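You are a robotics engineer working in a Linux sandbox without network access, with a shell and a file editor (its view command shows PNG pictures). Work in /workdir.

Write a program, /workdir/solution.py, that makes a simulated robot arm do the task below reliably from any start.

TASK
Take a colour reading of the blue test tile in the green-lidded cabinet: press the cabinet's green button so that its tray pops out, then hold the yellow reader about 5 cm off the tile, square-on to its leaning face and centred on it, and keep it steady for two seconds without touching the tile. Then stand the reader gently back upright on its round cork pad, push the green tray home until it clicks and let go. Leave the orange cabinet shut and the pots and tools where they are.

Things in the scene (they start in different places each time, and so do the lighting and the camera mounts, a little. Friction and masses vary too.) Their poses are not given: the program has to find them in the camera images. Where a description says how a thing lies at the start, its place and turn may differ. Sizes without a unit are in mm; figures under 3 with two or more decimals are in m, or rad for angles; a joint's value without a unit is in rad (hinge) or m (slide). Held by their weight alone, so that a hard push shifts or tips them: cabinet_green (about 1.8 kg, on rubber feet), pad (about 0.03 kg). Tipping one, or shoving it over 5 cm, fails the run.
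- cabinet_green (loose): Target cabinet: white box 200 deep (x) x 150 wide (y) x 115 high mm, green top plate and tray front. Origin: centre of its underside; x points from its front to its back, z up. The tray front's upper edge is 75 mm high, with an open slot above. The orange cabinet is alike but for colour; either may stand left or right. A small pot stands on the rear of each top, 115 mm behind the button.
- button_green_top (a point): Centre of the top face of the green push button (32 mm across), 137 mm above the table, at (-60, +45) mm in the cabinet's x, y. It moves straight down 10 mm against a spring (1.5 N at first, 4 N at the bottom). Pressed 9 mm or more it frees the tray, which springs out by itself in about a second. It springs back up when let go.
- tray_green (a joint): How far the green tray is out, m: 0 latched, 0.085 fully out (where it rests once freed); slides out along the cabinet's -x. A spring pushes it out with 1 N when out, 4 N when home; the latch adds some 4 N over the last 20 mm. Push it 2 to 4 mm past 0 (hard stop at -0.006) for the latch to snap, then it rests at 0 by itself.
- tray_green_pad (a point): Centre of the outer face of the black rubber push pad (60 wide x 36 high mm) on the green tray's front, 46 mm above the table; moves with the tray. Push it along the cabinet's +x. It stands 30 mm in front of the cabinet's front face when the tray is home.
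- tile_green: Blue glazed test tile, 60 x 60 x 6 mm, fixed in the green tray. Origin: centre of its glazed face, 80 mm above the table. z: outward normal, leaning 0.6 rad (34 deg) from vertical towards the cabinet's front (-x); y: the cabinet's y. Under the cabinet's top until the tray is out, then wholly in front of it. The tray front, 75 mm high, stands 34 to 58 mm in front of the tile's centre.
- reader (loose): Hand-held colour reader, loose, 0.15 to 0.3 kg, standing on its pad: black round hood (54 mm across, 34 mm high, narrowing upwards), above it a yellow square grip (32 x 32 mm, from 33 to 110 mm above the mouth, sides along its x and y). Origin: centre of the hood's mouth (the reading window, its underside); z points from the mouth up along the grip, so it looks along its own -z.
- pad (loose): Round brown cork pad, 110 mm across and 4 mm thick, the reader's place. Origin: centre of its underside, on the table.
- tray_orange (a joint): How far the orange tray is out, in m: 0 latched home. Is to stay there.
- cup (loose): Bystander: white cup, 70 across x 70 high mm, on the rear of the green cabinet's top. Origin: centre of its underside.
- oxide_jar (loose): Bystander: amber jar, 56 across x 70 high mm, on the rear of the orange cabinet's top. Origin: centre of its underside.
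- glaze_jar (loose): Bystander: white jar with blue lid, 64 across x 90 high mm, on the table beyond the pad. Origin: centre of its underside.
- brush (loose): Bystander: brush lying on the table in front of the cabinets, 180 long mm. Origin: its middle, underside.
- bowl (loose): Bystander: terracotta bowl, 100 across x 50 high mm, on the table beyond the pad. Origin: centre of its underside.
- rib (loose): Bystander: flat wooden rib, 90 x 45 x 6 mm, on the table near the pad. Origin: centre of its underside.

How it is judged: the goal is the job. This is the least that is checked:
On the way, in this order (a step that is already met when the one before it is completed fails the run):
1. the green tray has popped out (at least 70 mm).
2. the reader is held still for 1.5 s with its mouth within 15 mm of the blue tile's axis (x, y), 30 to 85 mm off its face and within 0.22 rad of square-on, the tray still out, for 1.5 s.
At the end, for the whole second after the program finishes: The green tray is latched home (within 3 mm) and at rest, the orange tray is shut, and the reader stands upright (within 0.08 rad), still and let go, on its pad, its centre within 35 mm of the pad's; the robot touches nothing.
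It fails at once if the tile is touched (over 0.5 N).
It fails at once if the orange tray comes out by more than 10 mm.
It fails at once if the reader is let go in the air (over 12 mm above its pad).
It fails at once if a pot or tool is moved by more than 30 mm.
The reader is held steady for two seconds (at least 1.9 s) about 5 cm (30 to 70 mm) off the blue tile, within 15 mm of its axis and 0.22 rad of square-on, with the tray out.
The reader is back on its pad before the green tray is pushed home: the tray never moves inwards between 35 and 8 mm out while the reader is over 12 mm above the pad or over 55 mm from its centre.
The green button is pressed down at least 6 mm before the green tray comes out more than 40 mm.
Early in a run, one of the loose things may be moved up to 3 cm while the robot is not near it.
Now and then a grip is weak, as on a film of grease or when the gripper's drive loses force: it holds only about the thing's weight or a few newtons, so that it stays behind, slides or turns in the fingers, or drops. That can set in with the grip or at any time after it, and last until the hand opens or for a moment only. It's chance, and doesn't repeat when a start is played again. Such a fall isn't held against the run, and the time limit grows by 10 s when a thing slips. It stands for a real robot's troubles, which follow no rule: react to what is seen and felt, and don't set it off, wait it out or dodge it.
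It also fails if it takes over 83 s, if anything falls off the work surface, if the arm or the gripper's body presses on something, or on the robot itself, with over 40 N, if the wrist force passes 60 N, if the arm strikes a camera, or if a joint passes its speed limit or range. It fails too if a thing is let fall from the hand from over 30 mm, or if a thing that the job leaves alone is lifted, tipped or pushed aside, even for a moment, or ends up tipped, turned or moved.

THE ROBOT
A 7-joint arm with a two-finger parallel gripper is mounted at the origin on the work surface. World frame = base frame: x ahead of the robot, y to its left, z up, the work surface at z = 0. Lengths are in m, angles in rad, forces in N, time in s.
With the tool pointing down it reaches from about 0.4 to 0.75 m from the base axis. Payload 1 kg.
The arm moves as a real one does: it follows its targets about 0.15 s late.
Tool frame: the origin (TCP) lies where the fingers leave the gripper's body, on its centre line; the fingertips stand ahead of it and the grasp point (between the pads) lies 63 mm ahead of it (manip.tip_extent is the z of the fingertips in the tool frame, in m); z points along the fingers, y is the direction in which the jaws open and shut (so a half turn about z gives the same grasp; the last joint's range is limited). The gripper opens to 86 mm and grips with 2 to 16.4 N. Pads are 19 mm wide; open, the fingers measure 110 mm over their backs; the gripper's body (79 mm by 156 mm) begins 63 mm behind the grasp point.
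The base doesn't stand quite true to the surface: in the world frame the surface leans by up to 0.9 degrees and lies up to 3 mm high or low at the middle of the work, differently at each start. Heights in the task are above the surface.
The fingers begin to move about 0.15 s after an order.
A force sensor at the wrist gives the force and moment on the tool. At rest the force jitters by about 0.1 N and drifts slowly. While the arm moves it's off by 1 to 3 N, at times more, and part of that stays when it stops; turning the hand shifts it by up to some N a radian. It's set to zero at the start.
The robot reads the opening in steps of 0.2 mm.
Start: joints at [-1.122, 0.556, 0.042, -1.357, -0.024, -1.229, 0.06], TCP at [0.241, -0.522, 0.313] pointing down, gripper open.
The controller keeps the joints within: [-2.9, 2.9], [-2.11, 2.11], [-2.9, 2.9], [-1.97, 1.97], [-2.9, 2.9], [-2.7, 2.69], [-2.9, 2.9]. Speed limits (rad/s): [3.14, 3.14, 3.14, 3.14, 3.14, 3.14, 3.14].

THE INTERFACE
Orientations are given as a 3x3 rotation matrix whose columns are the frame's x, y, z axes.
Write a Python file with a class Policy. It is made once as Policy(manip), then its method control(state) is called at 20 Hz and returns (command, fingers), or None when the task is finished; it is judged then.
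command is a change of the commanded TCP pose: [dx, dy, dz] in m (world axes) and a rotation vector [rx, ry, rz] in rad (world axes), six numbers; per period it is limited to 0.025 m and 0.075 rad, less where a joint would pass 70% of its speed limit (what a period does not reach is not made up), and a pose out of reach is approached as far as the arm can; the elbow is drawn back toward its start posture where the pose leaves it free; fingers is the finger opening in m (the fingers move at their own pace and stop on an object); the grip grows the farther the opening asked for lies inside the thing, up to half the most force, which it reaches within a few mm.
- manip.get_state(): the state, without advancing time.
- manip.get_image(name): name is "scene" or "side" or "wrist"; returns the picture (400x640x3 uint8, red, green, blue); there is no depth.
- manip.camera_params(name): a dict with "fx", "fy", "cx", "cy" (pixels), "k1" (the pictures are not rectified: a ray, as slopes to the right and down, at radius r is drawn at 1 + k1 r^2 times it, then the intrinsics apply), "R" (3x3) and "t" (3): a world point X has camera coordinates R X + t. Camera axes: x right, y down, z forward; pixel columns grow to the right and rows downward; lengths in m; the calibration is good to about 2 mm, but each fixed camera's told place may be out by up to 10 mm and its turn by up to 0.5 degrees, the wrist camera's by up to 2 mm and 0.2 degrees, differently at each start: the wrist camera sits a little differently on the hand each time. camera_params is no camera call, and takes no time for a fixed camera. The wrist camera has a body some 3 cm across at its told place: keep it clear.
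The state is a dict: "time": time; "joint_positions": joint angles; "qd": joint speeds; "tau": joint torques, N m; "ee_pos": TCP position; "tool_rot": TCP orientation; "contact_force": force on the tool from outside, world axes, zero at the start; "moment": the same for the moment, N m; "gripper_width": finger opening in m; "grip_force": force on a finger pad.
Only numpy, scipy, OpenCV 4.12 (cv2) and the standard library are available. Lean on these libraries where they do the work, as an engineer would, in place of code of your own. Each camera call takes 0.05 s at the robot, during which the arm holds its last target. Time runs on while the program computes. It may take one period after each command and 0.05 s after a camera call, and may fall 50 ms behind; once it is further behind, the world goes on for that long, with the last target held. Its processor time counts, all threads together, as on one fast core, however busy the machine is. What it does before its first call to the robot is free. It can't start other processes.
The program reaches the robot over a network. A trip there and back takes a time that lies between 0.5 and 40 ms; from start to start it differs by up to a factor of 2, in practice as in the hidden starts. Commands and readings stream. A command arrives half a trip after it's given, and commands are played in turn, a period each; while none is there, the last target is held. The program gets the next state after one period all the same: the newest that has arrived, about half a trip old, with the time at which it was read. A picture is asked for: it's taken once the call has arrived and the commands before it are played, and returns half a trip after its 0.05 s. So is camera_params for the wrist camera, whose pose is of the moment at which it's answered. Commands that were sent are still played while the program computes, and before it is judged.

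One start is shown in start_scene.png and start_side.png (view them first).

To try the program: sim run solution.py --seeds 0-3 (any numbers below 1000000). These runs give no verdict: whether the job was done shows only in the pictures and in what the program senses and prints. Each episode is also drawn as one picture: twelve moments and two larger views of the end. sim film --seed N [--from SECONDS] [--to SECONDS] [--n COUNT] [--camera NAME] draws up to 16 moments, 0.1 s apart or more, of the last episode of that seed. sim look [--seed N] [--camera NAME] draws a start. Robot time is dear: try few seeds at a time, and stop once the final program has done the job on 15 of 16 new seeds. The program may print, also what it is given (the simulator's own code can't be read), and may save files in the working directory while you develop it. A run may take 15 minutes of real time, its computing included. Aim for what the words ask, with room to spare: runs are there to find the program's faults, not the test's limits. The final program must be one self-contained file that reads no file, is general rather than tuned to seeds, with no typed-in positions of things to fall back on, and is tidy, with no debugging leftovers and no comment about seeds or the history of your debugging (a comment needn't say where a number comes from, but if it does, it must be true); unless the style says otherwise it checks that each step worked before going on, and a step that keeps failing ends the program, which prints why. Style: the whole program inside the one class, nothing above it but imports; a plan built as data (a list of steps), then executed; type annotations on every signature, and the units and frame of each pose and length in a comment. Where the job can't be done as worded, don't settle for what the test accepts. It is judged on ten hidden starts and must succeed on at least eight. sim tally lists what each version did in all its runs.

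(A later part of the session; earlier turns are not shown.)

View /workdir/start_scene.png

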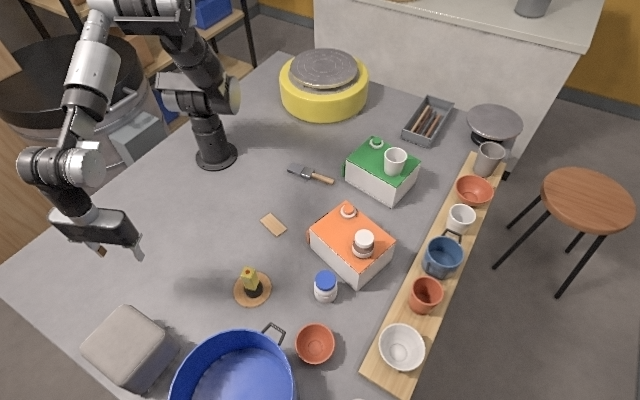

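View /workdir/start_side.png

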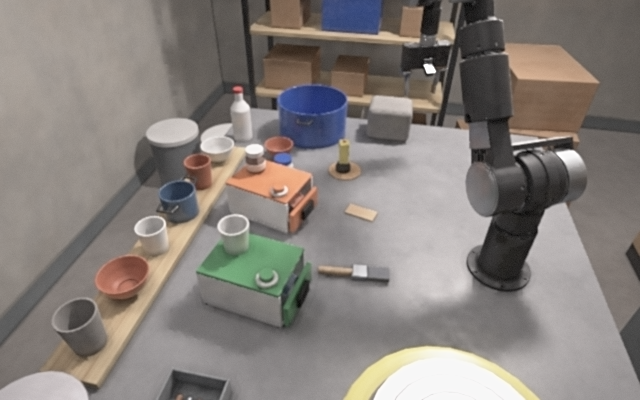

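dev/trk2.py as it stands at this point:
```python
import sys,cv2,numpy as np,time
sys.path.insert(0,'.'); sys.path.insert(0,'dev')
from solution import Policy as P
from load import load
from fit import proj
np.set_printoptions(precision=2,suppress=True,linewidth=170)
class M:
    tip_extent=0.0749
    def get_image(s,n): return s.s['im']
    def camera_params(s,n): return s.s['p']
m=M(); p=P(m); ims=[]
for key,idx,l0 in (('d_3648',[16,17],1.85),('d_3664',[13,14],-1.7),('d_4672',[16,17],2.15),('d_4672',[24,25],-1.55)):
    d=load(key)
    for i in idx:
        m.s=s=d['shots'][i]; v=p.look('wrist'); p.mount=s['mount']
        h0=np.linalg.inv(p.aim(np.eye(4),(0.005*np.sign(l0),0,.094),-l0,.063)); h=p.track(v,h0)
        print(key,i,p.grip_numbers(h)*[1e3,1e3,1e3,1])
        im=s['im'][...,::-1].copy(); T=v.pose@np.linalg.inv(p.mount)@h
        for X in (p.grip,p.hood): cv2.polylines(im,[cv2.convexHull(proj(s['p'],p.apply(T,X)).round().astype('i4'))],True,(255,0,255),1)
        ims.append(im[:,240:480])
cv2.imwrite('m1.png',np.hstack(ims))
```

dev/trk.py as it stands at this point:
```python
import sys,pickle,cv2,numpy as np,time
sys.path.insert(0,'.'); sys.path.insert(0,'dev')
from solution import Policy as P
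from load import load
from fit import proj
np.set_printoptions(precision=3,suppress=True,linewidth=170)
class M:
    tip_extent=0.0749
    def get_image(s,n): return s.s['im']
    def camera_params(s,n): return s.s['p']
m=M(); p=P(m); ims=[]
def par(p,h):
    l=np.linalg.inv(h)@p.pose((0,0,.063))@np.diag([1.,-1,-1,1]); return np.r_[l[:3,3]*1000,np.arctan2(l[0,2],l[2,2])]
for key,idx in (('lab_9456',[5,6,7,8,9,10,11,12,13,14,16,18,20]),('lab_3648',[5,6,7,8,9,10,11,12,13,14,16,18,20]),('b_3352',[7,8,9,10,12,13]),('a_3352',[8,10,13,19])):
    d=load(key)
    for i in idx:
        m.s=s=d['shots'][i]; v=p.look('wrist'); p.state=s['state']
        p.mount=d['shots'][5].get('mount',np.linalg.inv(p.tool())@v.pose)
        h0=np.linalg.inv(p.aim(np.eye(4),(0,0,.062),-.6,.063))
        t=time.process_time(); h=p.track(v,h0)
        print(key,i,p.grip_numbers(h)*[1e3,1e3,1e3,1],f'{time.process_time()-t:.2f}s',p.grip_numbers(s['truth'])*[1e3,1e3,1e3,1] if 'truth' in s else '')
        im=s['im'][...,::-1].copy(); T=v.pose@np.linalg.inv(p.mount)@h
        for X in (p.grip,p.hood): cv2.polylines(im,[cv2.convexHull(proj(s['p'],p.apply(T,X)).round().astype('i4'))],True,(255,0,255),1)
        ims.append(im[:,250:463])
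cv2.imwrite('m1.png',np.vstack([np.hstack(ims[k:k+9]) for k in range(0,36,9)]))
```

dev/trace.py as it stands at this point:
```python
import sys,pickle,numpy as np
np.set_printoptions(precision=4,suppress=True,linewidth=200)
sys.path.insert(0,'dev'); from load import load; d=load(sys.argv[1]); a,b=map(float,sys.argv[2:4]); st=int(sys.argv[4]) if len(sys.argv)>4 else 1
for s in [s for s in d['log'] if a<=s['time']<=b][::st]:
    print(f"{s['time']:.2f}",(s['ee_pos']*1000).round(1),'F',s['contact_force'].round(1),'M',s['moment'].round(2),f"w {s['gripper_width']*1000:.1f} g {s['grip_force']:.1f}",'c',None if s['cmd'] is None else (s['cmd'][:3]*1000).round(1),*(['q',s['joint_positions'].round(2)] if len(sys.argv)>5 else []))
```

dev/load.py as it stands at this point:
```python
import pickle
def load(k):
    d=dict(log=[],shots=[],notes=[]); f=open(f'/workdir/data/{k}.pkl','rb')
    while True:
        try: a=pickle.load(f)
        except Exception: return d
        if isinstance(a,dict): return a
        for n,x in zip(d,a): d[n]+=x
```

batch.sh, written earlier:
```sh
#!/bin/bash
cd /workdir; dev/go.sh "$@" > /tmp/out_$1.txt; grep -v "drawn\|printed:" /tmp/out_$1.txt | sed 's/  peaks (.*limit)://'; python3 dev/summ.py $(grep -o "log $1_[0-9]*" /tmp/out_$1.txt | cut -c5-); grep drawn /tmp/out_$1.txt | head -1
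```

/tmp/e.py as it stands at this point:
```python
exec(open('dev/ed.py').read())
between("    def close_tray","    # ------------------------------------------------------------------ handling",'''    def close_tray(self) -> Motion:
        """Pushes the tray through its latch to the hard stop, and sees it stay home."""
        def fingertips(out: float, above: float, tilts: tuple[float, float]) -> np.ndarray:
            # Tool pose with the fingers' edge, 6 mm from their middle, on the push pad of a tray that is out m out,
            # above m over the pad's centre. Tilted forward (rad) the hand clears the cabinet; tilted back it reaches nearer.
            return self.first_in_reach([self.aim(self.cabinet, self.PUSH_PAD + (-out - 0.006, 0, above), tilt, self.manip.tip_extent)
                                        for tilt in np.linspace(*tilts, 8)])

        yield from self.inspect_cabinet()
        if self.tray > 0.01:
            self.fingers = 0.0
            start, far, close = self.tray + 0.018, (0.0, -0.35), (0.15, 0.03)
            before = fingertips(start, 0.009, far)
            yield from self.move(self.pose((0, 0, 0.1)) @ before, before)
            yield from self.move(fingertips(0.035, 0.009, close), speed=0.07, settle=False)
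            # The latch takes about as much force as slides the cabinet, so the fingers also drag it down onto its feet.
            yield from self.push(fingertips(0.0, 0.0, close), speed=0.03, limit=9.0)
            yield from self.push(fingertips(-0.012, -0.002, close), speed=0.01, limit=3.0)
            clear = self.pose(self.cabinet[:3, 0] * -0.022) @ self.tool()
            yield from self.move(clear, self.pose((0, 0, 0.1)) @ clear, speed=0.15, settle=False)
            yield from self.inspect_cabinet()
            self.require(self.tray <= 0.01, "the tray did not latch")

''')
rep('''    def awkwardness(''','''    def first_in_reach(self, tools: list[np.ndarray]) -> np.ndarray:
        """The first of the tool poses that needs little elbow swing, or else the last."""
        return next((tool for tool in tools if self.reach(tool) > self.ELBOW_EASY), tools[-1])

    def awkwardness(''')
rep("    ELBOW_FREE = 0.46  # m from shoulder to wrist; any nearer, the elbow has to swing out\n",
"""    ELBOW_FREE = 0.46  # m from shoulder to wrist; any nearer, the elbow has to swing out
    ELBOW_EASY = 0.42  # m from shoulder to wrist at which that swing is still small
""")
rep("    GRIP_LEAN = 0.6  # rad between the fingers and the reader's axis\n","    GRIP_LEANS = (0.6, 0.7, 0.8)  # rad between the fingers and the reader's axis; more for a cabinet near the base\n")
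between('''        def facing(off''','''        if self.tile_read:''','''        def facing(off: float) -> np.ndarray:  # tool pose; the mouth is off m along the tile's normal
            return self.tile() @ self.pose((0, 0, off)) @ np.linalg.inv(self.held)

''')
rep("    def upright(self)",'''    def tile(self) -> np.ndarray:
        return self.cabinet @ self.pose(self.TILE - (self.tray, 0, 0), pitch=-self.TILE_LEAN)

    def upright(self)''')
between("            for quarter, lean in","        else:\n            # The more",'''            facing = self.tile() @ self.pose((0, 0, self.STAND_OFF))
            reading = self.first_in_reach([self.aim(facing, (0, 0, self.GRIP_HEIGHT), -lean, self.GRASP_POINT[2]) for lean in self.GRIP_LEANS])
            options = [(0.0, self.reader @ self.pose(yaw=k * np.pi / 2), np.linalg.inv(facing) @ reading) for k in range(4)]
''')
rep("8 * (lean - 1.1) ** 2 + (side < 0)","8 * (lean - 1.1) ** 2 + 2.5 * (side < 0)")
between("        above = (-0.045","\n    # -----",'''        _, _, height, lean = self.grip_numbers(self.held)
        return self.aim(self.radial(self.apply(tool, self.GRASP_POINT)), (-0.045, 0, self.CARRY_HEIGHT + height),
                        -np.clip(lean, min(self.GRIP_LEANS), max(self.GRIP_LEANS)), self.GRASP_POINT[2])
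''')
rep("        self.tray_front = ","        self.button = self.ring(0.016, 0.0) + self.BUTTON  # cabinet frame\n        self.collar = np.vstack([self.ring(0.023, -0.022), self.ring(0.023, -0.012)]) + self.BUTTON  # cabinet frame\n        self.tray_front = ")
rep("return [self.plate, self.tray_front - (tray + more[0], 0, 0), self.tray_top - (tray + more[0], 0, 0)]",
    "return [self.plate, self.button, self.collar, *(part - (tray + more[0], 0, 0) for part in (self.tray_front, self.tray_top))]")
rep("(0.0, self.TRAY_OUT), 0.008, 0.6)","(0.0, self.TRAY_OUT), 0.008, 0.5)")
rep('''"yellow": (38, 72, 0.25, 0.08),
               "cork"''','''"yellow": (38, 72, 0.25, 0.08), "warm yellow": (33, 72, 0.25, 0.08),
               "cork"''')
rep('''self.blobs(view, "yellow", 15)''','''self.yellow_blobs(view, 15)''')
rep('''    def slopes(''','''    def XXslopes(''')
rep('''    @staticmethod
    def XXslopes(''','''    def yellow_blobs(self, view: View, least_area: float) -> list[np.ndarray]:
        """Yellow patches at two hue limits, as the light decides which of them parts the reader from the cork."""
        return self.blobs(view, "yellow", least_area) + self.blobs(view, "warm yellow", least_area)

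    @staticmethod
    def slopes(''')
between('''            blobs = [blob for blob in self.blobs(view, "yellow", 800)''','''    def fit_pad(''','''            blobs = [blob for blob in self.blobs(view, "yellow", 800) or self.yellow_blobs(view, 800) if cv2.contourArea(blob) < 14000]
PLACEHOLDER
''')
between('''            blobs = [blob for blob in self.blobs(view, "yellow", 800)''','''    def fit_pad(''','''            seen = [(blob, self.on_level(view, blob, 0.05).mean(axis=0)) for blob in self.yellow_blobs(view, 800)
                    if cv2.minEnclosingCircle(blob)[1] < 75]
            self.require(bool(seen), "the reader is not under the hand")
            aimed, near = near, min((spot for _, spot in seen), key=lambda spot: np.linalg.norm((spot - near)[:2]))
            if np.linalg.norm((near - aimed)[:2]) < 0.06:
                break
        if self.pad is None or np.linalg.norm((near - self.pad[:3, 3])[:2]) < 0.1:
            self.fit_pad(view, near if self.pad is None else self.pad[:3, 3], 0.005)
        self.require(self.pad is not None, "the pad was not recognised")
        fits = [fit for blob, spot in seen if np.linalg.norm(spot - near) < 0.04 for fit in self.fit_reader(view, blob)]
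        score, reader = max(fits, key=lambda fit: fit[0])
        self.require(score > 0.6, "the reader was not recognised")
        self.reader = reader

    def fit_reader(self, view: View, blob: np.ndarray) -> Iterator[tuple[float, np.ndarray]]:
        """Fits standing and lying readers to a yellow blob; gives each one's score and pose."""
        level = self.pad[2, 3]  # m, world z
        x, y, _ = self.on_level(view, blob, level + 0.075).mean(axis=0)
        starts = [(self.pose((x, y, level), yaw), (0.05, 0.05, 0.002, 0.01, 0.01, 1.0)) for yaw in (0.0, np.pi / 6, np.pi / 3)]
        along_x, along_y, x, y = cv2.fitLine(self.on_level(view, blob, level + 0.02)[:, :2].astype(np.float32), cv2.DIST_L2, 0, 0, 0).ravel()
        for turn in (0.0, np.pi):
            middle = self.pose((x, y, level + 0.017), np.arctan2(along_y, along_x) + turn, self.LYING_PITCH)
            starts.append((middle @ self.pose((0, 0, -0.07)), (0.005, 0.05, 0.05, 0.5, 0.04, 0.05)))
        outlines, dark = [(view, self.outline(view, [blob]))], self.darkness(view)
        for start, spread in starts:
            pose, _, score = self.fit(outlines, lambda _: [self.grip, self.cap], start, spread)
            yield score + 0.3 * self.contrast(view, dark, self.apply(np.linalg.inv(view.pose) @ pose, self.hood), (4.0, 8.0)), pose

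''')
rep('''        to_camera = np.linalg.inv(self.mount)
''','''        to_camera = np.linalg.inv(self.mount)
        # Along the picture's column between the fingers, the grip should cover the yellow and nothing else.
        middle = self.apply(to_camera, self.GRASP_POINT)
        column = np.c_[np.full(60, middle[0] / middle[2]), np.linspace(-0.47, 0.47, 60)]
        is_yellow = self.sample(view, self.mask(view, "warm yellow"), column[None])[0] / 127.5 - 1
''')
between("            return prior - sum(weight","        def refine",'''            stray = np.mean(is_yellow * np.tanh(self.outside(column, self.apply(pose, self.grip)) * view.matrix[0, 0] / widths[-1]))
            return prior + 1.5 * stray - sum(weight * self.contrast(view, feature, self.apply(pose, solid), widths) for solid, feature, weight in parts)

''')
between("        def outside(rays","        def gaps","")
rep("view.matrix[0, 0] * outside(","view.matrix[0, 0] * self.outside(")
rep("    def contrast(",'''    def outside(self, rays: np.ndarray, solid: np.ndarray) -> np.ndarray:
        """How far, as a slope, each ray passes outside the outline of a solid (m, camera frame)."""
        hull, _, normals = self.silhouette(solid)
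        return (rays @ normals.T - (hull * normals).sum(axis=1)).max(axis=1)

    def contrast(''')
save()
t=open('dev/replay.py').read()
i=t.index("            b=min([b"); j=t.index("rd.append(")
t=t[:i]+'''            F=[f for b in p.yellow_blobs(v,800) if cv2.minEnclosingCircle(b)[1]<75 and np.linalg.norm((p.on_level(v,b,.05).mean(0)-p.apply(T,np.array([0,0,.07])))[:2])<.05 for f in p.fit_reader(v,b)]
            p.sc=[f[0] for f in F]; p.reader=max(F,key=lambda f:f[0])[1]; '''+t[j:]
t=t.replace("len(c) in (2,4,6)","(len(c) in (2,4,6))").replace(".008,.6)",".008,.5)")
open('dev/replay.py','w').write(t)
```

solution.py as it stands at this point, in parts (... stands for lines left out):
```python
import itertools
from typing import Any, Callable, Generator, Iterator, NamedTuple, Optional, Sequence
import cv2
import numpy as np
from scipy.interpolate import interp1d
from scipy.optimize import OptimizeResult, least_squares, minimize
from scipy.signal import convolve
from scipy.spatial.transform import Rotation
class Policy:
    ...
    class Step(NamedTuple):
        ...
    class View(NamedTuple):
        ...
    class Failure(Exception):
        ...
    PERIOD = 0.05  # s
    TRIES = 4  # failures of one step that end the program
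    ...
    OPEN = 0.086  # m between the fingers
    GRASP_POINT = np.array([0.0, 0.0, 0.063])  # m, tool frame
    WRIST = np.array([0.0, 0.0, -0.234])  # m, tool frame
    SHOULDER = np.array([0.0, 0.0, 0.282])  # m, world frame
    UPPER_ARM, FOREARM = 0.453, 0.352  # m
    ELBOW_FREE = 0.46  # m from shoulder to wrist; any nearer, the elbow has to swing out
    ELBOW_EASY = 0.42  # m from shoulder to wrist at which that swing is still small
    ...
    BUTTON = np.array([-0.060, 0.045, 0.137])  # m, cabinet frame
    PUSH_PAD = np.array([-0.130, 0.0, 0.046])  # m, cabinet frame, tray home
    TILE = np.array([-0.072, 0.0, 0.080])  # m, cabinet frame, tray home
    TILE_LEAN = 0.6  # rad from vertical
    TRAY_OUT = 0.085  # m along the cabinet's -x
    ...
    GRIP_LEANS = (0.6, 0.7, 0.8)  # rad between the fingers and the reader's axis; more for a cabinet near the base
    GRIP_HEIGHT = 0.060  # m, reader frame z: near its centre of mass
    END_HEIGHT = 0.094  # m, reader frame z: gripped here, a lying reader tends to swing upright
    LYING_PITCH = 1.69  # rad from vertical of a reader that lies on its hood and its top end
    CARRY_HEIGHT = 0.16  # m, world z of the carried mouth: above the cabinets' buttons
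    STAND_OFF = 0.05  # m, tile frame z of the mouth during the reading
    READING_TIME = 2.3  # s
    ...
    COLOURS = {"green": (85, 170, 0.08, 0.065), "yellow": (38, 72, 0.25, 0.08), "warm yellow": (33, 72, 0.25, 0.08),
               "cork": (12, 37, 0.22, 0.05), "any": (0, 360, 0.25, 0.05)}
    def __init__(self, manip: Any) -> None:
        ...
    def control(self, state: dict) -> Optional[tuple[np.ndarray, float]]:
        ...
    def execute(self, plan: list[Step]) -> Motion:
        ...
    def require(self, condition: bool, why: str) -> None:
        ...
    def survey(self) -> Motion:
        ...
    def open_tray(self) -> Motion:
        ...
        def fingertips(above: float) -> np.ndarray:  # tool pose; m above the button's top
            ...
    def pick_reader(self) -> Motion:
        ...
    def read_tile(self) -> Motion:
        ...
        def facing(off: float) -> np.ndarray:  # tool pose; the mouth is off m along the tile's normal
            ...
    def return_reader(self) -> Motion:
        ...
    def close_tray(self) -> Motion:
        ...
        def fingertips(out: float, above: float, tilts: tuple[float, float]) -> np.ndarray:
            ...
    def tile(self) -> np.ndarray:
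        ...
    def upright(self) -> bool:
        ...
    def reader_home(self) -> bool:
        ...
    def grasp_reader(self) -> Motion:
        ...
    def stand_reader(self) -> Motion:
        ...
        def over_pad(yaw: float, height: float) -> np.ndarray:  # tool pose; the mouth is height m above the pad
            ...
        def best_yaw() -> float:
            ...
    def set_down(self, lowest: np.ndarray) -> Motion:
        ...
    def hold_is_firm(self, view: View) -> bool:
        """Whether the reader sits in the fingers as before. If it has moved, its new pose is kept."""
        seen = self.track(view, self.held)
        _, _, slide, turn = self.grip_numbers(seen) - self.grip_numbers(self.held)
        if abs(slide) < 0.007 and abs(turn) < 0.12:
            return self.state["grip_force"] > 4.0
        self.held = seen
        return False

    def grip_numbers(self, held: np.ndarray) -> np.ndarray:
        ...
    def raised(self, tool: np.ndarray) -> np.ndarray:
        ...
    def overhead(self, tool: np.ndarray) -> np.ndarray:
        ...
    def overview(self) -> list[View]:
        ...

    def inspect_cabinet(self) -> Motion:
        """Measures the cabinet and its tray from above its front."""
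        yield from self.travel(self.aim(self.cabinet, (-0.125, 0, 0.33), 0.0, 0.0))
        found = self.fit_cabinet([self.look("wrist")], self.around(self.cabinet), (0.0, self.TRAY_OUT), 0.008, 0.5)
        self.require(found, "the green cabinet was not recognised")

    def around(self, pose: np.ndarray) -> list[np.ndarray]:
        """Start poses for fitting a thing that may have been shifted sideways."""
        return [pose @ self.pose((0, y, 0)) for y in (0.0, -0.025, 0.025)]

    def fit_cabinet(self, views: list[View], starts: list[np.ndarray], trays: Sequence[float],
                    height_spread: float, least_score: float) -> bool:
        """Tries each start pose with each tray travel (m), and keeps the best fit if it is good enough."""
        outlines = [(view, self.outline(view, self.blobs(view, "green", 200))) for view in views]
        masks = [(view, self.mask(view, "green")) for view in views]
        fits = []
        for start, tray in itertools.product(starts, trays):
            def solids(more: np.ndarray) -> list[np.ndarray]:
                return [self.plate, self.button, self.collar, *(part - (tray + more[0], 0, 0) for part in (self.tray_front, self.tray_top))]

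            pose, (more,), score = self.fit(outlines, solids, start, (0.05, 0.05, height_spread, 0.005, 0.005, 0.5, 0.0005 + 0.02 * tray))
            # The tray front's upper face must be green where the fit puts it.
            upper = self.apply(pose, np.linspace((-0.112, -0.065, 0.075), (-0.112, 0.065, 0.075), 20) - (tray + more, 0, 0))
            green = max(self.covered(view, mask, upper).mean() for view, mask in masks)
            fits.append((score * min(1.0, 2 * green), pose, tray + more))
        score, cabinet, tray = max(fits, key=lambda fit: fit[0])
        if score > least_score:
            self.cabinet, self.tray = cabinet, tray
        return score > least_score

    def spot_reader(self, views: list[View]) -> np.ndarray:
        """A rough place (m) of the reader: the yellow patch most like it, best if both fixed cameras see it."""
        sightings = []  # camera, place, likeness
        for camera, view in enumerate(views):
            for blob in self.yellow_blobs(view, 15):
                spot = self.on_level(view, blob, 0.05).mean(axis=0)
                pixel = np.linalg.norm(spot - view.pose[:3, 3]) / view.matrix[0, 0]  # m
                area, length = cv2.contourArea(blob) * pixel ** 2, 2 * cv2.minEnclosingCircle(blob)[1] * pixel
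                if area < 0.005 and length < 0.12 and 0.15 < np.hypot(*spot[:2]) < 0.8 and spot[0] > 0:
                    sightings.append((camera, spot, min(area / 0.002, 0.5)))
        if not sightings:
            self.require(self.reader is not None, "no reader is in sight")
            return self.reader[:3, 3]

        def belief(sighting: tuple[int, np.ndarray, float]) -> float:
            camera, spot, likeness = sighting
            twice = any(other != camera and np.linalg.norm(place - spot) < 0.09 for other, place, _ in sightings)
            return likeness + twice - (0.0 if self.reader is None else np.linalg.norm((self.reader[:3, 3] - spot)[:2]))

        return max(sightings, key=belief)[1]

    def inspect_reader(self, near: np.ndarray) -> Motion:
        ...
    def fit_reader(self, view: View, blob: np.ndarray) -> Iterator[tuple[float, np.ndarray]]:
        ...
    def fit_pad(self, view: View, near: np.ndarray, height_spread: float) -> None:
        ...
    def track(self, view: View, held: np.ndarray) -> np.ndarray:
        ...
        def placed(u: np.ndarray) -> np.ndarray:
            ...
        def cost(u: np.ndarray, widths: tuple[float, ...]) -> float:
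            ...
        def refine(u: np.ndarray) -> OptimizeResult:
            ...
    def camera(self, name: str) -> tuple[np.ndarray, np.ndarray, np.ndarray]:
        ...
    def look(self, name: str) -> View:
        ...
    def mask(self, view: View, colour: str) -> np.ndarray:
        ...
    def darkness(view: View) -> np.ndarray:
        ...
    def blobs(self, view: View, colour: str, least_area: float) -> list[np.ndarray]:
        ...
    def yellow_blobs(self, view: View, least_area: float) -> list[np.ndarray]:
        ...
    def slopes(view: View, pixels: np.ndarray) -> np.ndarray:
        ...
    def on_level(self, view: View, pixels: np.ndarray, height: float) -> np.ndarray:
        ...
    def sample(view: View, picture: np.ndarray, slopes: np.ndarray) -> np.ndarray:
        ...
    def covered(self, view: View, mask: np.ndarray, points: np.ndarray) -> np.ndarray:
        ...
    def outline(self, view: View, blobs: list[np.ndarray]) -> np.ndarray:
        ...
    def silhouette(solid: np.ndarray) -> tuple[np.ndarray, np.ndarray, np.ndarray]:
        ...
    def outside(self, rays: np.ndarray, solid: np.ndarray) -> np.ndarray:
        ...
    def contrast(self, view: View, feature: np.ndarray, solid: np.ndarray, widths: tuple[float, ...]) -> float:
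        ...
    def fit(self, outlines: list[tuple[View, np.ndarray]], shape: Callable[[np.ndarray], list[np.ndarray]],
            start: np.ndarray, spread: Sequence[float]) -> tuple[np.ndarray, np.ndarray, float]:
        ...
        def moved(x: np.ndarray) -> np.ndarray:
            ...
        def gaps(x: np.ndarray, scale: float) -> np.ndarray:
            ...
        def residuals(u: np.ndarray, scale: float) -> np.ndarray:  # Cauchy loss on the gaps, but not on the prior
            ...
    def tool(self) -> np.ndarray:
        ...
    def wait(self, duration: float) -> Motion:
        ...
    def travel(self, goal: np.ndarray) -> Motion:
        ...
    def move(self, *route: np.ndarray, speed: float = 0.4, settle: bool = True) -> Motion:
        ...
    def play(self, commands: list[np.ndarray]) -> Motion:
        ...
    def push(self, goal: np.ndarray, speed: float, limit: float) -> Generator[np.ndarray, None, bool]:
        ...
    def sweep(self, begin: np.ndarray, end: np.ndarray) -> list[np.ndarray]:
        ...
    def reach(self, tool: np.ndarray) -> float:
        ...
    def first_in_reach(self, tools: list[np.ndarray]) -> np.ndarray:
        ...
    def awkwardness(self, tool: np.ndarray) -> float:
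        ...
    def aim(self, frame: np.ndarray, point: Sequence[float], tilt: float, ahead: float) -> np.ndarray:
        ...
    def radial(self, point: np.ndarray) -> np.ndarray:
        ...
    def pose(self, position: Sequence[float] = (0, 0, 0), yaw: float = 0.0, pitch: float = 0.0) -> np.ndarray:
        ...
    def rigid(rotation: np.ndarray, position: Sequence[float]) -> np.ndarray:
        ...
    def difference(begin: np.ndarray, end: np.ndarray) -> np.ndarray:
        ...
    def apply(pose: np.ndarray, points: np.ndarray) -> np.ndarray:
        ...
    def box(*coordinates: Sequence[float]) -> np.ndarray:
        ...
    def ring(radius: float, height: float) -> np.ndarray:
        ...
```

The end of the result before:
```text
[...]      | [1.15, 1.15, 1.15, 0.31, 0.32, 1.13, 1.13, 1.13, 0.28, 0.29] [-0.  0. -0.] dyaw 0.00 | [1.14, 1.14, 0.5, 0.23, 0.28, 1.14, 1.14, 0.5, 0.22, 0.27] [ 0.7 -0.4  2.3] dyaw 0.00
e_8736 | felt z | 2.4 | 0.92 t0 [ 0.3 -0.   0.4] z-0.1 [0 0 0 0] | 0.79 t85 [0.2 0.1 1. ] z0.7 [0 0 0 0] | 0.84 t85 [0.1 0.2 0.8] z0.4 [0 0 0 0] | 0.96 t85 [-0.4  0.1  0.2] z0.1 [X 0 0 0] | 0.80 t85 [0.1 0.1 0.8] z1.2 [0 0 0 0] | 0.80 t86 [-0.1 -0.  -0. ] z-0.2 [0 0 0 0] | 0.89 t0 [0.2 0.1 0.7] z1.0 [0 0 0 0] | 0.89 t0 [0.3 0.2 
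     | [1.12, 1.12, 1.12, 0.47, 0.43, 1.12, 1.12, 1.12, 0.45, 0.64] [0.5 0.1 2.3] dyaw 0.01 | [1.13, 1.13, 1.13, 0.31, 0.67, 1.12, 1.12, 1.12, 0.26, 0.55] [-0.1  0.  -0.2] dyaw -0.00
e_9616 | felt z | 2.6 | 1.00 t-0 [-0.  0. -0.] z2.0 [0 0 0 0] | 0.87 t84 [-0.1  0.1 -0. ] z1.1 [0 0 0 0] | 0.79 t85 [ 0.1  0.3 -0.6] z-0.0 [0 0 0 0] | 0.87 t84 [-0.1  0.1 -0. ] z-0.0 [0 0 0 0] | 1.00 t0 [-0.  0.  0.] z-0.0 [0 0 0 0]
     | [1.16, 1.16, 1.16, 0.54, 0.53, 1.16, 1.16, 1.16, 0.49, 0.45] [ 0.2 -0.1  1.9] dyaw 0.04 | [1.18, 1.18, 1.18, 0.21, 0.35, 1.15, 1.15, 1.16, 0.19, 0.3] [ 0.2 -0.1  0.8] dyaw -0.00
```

```bash
cd /workdir; cat > /tmp/e.py <<'E'
exec(open('dev/ed.py').read())
rep("column[None])[0] / 127.5 - 1","column[None])[0] / 255")
rep("the grip should cover the yellow and nothing else.","the grip should cover all that is yellow.")
between("    def around(","    def spot_reader",'''    def around(self, pose: np.ndarray) -> list[np.ndarray]:
        """Start poses for fitting a thing that may have been shifted."""
        return [pose @ self.pose((0.025 * x, 0.025 * y, 0)) for x, y in ((0, 0), (1, 0), (-1, 0), (0, 1), (0, -1))]

    def fit_cabinet(self, views: list[View], starts: list[np.ndarray], trays: Sequence[float],
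                    height_spread: float, least_score: float) -> bool:
        """Tries the start poses with each tray travel (m), and keeps the best fit if it is good enough."""
        outlines = [(view, self.outline(view, self.blobs(view, "green", 200))) for view in views]
        masks = [(view, self.mask(view, "green")) for view in views]

        def attempt(start: np.ndarray, tray: float) -> tuple[float, np.ndarray, float]:
            def solids(more: np.ndarray) -> list[np.ndarray]:
                moving = [part - (tray + more[0], 0, 0) for part in (self.tray_front, self.tray_top)]
                return [self.plate, self.button, self.collar, *moving]

            spread = (0.05, 0.05, height_spread, 0.005, 0.005, 0.5, 0.0005 + 0.02 * tray)
            pose, (more,), score = self.fit(outlines, solids, start, spread)
            # The tray front's upper face must be green where the fit puts it.
            upper = np.linspace((-0.112, -0.065, 0.075), (-0.112, 0.065, 0.075), 20) - (tray + more, 0, 0)  # m, cabinet frame
            green = max(self.covered(view, mask, self.apply(pose, upper)).mean() for view, mask in masks)
            return score * min(1.0, 2 * green), pose, tray + more

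        fits = []
        for start in starts:
            fits += [attempt(start, tray) for tray in trays]
            score, cabinet, travel = max(fits, key=lambda fit: fit[0])
            if score > 0.75:
                break
        if score > least_score:
            self.cabinet, self.tray = cabinet, travel
        return score > least_score

''')
save()
E
python3 /tmp/e.py; python3 dev/trk2.py; python3 dev/trk.py | cut -c1-46 | paste - - - ;  python3 dev/replay.py c e | grep felt | grep -o "\[[0-9X ]*\]" | sort | uniq -c
```

```text
d_3648 16 [ 2.71 -1.87 97.29  1.02]
d_3648 17 [ 1.18 -1.99 97.48  1.  ]
d_3664 13 [-3.03 -0.66 98.76 -1.7 ]
d_3664 14 [-8.07 -0.41 99.12 -1.68]
d_4672 16 [ -0.89  -0.44 100.93   1.88]
d_4672 17 [ -0.06  -0.59 100.16   1.9 ]
d_4672 24 [ 0.81 -0.46 99.62 -1.62]
d_4672 25 [-5.94  0.14 94.61 -1.55]
lab_9456 5 [-1.247 -2.582 69.761  0.618] 0.14s	lab_9456 6 [ 3.899 -2.499 85.151  0.614] 0.14s	lab_9456 7 [-1.858 -3.42  99.083  0.577] 0.17s
lab_9456 8 [-4.582 -2.727 86.994  0.216] 0.17s	lab_9456 9 [-1.864 -2.832 72.649  0.041] 0.17s	lab_9456 10 [ -0.891  -2.895 112.541   0.321] 
lab_9456 11 [-5.229 -3.203 90.696  0.888] 0.18	lab_9456 12 [-2.421 -3.329 89.998  1.145] 0.23	lab_9456 13 [-2.802 -3.194 99.713  0.606] 0.19
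lab_9456 14 [ -2.392  -2.986 105.321   0.552] 	lab_9456 16 [-1.384 -2.889 99.552  0.614] 0.14	lab_9456 18 [  1.265  -2.467 101.694   0.205] 
lab_9456 20 [ -0.489  -3.023 100.064  -0.156] 	lab_3648 5 [ 4.144 -2.045 62.786  0.586] 0.13s	lab_3648 6 [ 8.022 -1.852 75.643  0.597] 0.16s
lab_3648 7 [ 2.476 -2.154 95.384  0.579] 0.14s	lab_3648 8 [-4.282 -1.965 85.004  0.219] 0.21s	lab_3648 9 [ 1.69  -1.936 65.383  0.085] 0.14s
lab_3648 10 [  1.668  -2.291 105.827   0.322] 	lab_3648 11 [-1.106 -2.671 86.298  0.903] 0.14	lab_3648 12 [-0.9   -2.462 86.829  1.134] 0.21
lab_3648 13 [ 0.259 -2.869 94.437  0.603] 0.15	lab_3648 14 [ 0.42  -1.812 94.665  0.538] 0.16	lab_3648 16 [ 0.368 -1.766 95.258  0.367] 0.15
lab_3648 18 [ 2.511 -1.565 96.756  0.046] 0.16	lab_3648 20 [ 3.182 -1.456 97.551  0.049] 0.15	b_3352 7 [ 3.221 -3.166 63.869  0.596] 0.14s 
b_3352 8 [ 1.519 -3.24  62.009  0.64 ] 0.12s 	b_3352 9 [ 3.529 -2.393 65.076  0.583] 0.15s 	b_3352 10 [ 0.78  -2.381 61.886  0.745] 0.14s 
b_3352 12 [ 4.442 -2.702 65.191  0.574] 0.17s 	b_3352 13 [ 2.32  -3.081 62.98   0.59 ] 0.13s 	a_3352 8 [ 2.358 -0.562 58.765  0.624] 0.13s 
a_3352 10 [ 3.579  0.684 60.202  0.602] 0.14s 	a_3352 13 [ 3.419 -0.334 59.807  0.593] 0.13s 	a_3352 19 [ 3.229 -0.507 59.829  0.606] 0.14s 
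    108 [0 0 0 0]
      1 [0 0 0 2]
      1 [0 0 1 0]
```

```bash
cd /workdir; sed -i 's/abs(turn) < 0.12/abs(turn) < 0.14/' solution.py; sim run --help >/dev/null; dev/batch.sh f 16,18,19,21,23 2>&1 | grep -v "^  pad\|^  reader"
```

```text
seed 16: ran (40.58 s, 2.48 s of it while the program computed)
 {'wrist_N': 11.79, 'joint_speed': 0.34}
    log f_8736
    Done after 39.1 s.
seed 18: ran (43.68 s, 2.45 s of it while the program computed)
 {'wrist_N': 15.06, 'joint_speed': 0.41}
    log f_2752
    Done after 42.3 s.
seed 19: ran (44.0 s, 2.57 s of it while the program computed)
 {'wrist_N': 14.38, 'joint_speed': 0.39}
    log f_112
    Done after 42.6 s.
seed 21: ran (44.87 s, 2.48 s of it while the program computed)
 {'wrist_N': 12.6, 'joint_speed': 0.38}
    log f_1744
    Done after 43.4 s.
seed 23: ran (48.7 s, 2.22 s of it while the program computed)
 {'wrist_N': 10.28, 'joint_speed': 0.41}
    log f_8160
    Done after 47.2 s.
5 run
## f_8736 7.0 pick reader 13.9 read tile 21.1 return reader 29.2 close tray | q3 -0.61 0.29 q4max -1.18 q6max -0.45 q7 -0.25 0.51
  cab [582  53   0]-0.04/0.91 [584  52   0]-0.04/0.81 [586  53   1]-0.05/0.99 [584  51   1]-0.04/0.81 [586  54   1]-0.05/0.89
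  hold 5,63,0.72 6,64,0.69 5,63,0.72 5,63,0.70 5,64,0.70 5,63,0.72 5,63,0.72 5,63,0.72 5,63,0.72 6,64,0.72
## f_2752 6.8 pick reader 14.5 read tile 22.9 return reader 32.2 close tray | q3 -0.3 0.52 q4max -1.17 q6max -0.48 q7 -0.37 1.4
  cab [ 638 -136    3]-0.14/1.00 [ 639 -135    4]-0.14/0.85 [ 642 -132    4]-0.13/0.66 [ 638 -135    3]-0.14/0.86 [ 639 -134    4]-0.14/1.00
  hold 0,59,0.61 -2,61,0.65 0,63,0.61 0,63,0.58 1,64,0.58 0,63,0.57 -0,63,0.58 1,63,0.59 0,63,0.58 0,63,0.59 0,63,0.61
## f_112 6.7 pick reader 14.5 read tile 22.2 return reader 31.9 close tray | q3 -0.85 0.49 q4max -1.05 q6max -0.62 q7 -0.46 0.84
  cab [558 -13  -3]-0.15/1.00 [559 -14  -2]-0.15/0.85 [561 -10  -2]-0.14/0.59 [557 -15  -2]-0.15/0.84 [560 -12  -2]-0.14/1.00
  hold 6,59,0.83 7,59,0.83 3,57,0.81 4,58,0.81 5,58,0.81 4,58,0.81 5,58,0.81 4,58,0.81 4,58,0.81 4,58,0.81
## f_1744 7.8 pick reader 15.8 read tile 24.0 return reader 33.0 close tray | q3 -0.21 0.32 q4max -1.08 q6max -0.61 q7 -0.78 0.85
  cab [642 282  -4]-0.13/0.95 [643 282  -3]-0.13/0.85 [645 284  -2]-0.13/0.81 [642 283  -4]-0.13/0.86 [641 283  -5]-0.13/1.00
  hold 7,61,0.61 5,60,0.65 4,60,0.63 7,62,0.59 7,62,0.59 6,62,0.59 6,61,0.59 6,61,0.58 7,62,0.59 6,61,0.59
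## f_8160 7.6 pick reader 17.1 read tile 26.3 return reader 36.8 close tray | q3 -0.16 0.67 q4max -1.2 q6max -0.51 q7 0.02 1.49
  cab [663 159   3]-0.13/1.00 [663 160   3]-0.12/0.86 [665 161   3]-0.12/0.90 [662 160   2]-0.12/0.87 [663 160   2]-0.12/1.00
  hold 0,64,0.62 1,65,0.58 -1,64,0.60 1,65,0.60 0,65,0.59 -0,64,0.59 -0,64,0.58 -0,64,0.58 -0,64,0.59 -0,64,0.58 0,65,0.60
seed 16 drawn, picture: /workdir/pics/film_56_16.png
```

```bash
cd /workdir; python3 dev/trace.py f_2752 36.4 40.4 2 | cut -c1-56; echo; python3 dev/trace.py f_112 35.5 40.4 2 | cut -c1-56; sim film --seed 19 --from 35 --to 41 --n 6 --camera side; python3 - <<'E'
import sys; sys.path.insert(0,'dev'); from load import load
import numpy as np
for k in ('f_8736','f_2752','f_112','f_1744','f_8160'):
    d=load(k); L=d['log']; i=max(j for j,s in enumerate(L) if s['held'] is not None)
    print(k,'setdown Fz',[round(s['contact_force'][2],1) for s in L[i-8:i+9]],'dz',round((L[i+8]['ee_pos'][2]-L[i]['ee_pos'][2])*1e3,1))
E
```

```text
36.43 [ 412.7 -104.4  133.2] F [-0.1 -1.9  0.7] M [-0.02
36.53 [ 418.8 -104.7  132.6] F [-2.2 -1.   2.7] M [0.02 
36.63 [ 426.2 -105.9  132.1] F [-1.8 -1.4  2.9] M [0.02 
36.73 [ 433.8 -107.1  131.9] F [-2.9 -1.2  2.8] M [0.05 
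36.83 [ 440.9 -108.2  131.4] F [-2.7 -1.5  3. ] M [0.04 
36.93 [ 447.3 -109.2  131.1] F [-2.5 -1.6  3.1] M [0.04 
37.03 [ 452.1 -109.9  130.8] F [-2.5 -1.5  3.8] M [0.03 
37.13 [ 454.5 -110.2  130.7] F [-2.3 -1.4  3.7] M [0.01 
37.23 [ 455.4 -110.4  130.7] F [-2.1 -1.7  3.3] M [-0.01
37.33 [ 455.6 -110.4  130.7] F [-2.5 -1.8  3.2] M [-0.03
37.43 [ 455.8 -110.4  130.7] F [-2.9 -1.5  3.2] M [-0.04
37.53 [ 457.8 -110.6  130.5] F [-3.2 -2.1  3.8] M [-0.08
37.63 [ 460.8 -111.   130. ] F [-3.2 -2.   3.4] M [-0.09
37.73 [ 463.2 -111.1  129.3] F [-3.4 -2.2  3.1] M [-0.08
37.83 [ 465.8 -111.3  128.7] F [-3.5 -2.1  4.1] M [-0.06
37.93 [ 468.6 -111.6  128.2] F [-3.5 -1.7  3.6] M [-0.04
38.03 [ 471.4 -111.9  127.6] F [-3.2 -1.4  4. ] M [-0.02
38.13 [ 473.7 -112.2  127. ] F [-4.3 -1.3  4.8] M [0.02 
38.23 [ 476.1 -112.5  126.3] F [-4.6 -1.3  5.3] M [0.05 
38.33 [ 478.8 -112.9  125.8] F [-5.1 -1.1  5.3] M [0.05 
38.43 [ 481.2 -113.2  125.2] F [-5.6 -1.   6. ] M [0.07 
38.53 [ 483.8 -113.5  124.6] F [-5.9 -1.2  6.3] M [0.07 
38.63 [ 486.3 -113.9  123.9] F [-6.4 -1.4  6.3] M [0.08 
38.73 [ 489.5 -114.3  123.4] F [-4.6 -1.4  4.9] M [0.05 
38.83 [ 492.8 -114.7  123.3] F [-2.7 -2.1  3.4] M [-0.07
38.93 [ 492.7 -114.7  123.2] F [-2.8 -2.2  2.8] M [-0.06
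39.03 [ 492.8 -114.7  123.3] F [-3.5 -2.   3. ] M [-0.03
39.13 [ 493.6 -114.9  123.2] F [-4.1 -1.2  3.8] M [0.03 
39.23 [ 495.  -115.1  123.2] F [-4.  -1.4  4.4] M [0.04 
39.33 [ 496.1 -115.2  123.1] F [-4.2 -1.3  5. ] M [0.05 
39.43 [ 497.1 -115.4  123. ] F [-4.1 -1.1  4.9] M [0.06 
39.53 [ 498.  -115.5  122.8] F [-4.1 -1.   4.9] M [0.09 
39.63 [ 499.  -115.7  122.6] F [-4.2 -0.6  4.9] M [0.11 
39.73 [ 499.4 -115.8  122.4] F [-5.  -0.8  5.7] M [0.14 
39.83 [ 499.6 -115.8  122.1] F [-5.8 -0.8  6.6] M [0.18 
39.93 [ 499.7 -115.8  121.9] F [-5.9 -0.8  6.5] M [0.18 
40.03 [ 499.7 -115.9  121.8] F [-6.  -0.7  7. ] M [0.17 
40.13 [ 499.5 -115.8  121.2] F [-3.8 -1.1  4.7] M [0.15 
40.23 [ 494.4 -115.   120.6] F [-1.7 -1.9 -0.4] M [0.1  
40.33 [ 489.1 -114.5  126. ] F [ 0.3 -1.8  0.5] M [-0.01

35.51 [348.6  15.6 124.5] F [-0.3  0.1  0.2] M [-0.02 -0
35.61 [348.5  15.5 124.4] F [-0.3 -0.  -0. ] M [-0.03 -0
35.71 [349.4  15.2 124.4] F [-0.5 -0.2 -0.1] M [-0.02 -0
35.81 [351.5  14.9 124.3] F [-0.5 -0.1 -0.7] M [-0.02 -0
35.91 [354.9  14.8 124.6] F [-0.4  0.5  0.6] M [-0.01 -0
36.01 [356.8  14.6 124.9] F [-2.   0.3 -0.6] M [-0.02  0
36.11 [361.   14.  125.2] F [-2.8  0.2 -1.6] M [-0.09  0
36.21 [365.   13.5 125.5] F [-2.8 -0.6 -1.8] M [-0.14  0
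36.31 [369.3  13.1 125.9] F [-3.2 -0.9 -1.8] M [-0.15  0
36.41 [373.4  12.7 126.3] F [-3.1 -0.3 -2.6] M [-0.16  0
36.51 [377.3  12.4 126.6] F [-3.3 -0.8 -2.7] M [-0.15  0
36.61 [380.5  12.1 126.7] F [-3.2 -0.7 -2.6] M [-0.13  0
36.71 [382.6  12.  126.9] F [-3.4 -0.7 -3.1] M [-0.1   0
36.81 [383.9  11.8 127. ] F [-3.1  0.5 -3.4] M [ 0.06  0
36.91 [384.6  11.6 127.3] F [-3.3  0.9 -2.9] M [0.2  0.5
37.01 [385.   11.5 127.5] F [-3.1  1.8 -2.8] M [0.34 0.5
37.11 [385.   11.4 127.4] F [-2.6  2.8 -0.2] M [0.54 0.3
37.21 [385.1  10.7 126.8] F [-4.   2.5  2.6] M [0.41 0.5
37.31 [389.1  10.  126.6] F [-3.6  2.6  3.1] M [0.48 0.5
37.41 [393.2   8.9 126.2] F [-3.3  2.9  2.1] M [0.54 0.5
37.51 [396.2   7.7 125.8] F [-3.3  3.3  1.5] M [0.64 0.5
37.61 [399.2   6.4 125.4] F [-3.2  3.2  1.3] M [0.63 0.5
37.71 [401.6   5.6 124.9] F [-5.3  3.   4.5] M [0.52 0.8
37.81 [404.3   4.8 124.1] F [-5.6  2.3  4.7] M [0.47 0.8
37.91 [406.8   4.2 123.5] F [-5.7  2.6  5.1] M [0.46 0.9
38.01 [409.2   3.6 122.9] F [-6.2  2.4  5.7] M [0.44 1. 
38.11 [411.7   3.1 122.3] F [-6.9  2.6  6.4] M [0.45 1.0
38.21 [414.1   2.5 121.6] F [-7.5  2.2  7.1] M [0.44 1.1
38.31 [418.7   1.7 121. ] F [-4.3  1.8  2.9] M [0.32 0.6
38.41 [421.5   1.2 120.6] F [-4.3  1.3  4. ] M [0.22 0.6
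38.51 [421.7   1.2 120.3] F [-4.7  0.5  4.5] M [0.05 0.7
38.61 [422.1   1.3 120.1] F [-4.6 -0.8  4. ] M [-0.15  0
38.71 [422.3   1.6 119.7] F [-5.1 -1.6  2.8] M [-0.31  0
38.81 [423.    2.  119.3] F [-5.3 -2.1  2.7] M [-0.42  0
38.91 [424.    2.2 119. ] F [-5.5 -2.5  3. ] M [-0.47  0
39.01 [424.8   2.4 118.7] F [-5.3 -2.5  2.9] M [-0.45  0
39.11 [425.6   2.6 118.4] F [-5.2 -2.5  2.8] M [-0.45  0
39.21 [425.9   2.8 118.1] F [-6.3 -2.4  4.4] M [-0.46  1
39.31 [426.    2.9 117.9] F [-7.5 -2.5  6.2] M [-0.46  1
39.41 [426.    3.  117.7] F [-8.4 -2.4  6.9] M [-0.45  1
39.51 [426.    3.  117.7] F [-8.3 -2.6  6.9] M [-0.46  1
39.61 [426.    3.  117.7] F [-8.5 -2.5  7. ] M [-0.43  1
39.71 [426.    3.  117.6] F [-9.3 -2.2  8.6] M [-0.37  1
39.81 [425.6   3.6 116.4] F [-4.8 -0.4  3.9] M [-0.11  0
39.91 [422.5   4.7 115.4] F [-2.8 -1.1  2.3] M [-0.19  0
40.01 [418.2   7.8 115.7] F [-0.5  0.6 -1.1] M [ 0.05  0
40.11 [414.3  10.1 119.7] F [-0.2  0.  -0.9] M [0.03 0.0
40.21 [410.8   9.1 128.4] F [-0.4 -0.5 -1.2] M [-0.01  0
40.31 [406.9   9.1 140. ] F [-0.4 -0.3 -0.4] M [0.02 0.0
picture: /workdir/pics/part_3_19.png
f_8736 setdown Fz [np.float64(-1.9), np.float64(-1.8), np.float64(-2.1), np.float64(-2.0), np.float64(-1.9), np.float64(-1.8), np.float64(-1.9), np.float64(-0.9), np.float64(0.0), np.float64(1.8), np.float64(2.8), np.float64(3.7), np.float64(3.7), np.float64(-0.9), np.float64(0.1), np.float64(0.2), np.float64(0.4)] dz -1.2
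f_2752 setdown Fz [np.float64(-0.1), np.float64(-0.1), np.float64(0.3), np.float64(0.0), np.float64(0.0), np.float64(0.0), np.float64(0.0), np.float64(1.2), np.float64(2.2), np.float64(3.2), np.float64(4.0), np.float64(4.9), np.float64(5.9), np.float64(1.6), np.float64(1.0), np.float64(1.7), np.float64(2.3)] dz -1.9
f_112 setdown Fz [np.float64(-1.7), np.float64(-1.5), np.float64(-1.6), np.float64(-1.7), np.float64(-1.4), np.float64(-1.5), np.float64(-1.6), np.float64(-0.9), np.float64(0.4), np.float64(1.3), np.float64(2.0), np.float64(2.0), np.float64(2.4), np.float64(-0.3), np.float64(-0.1), np.float64(-0.2), np.float64(0.1)] dz -1.1
f_1744 setdown Fz [np.float64(-0.3), np.float64(-0.4), np.float64(-0.1), np.float64(-0.1), np.float64(-0.0), np.float64(-0.1), np.float64(-0.1), np.float64(0.9), np.float64(1.8), np.float64(2.9), np.float64(4.0), np.float64(3.8), np.float64(4.3), np.float64(0.5), np.float64(0.7), np.float64(1.5), np.float64(1.4)] dz -1.3
f_8160 setdown Fz [np.float64(-1.7), np.float64(-1.8), np.float64(-1.9), np.float64(-1.8), np.float64(-1.7), np.float64(-1.7), np.float64(-1.7), np.float64(-1.3), np.float64(0.5), np.float64(2.4), np.float64(3.9), np.float64(4.6), np.float64(5.8), np.float64(0.7), np.float64(0.5), np.float64(0.5), np.float64(0.9)] dz -1.9
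```

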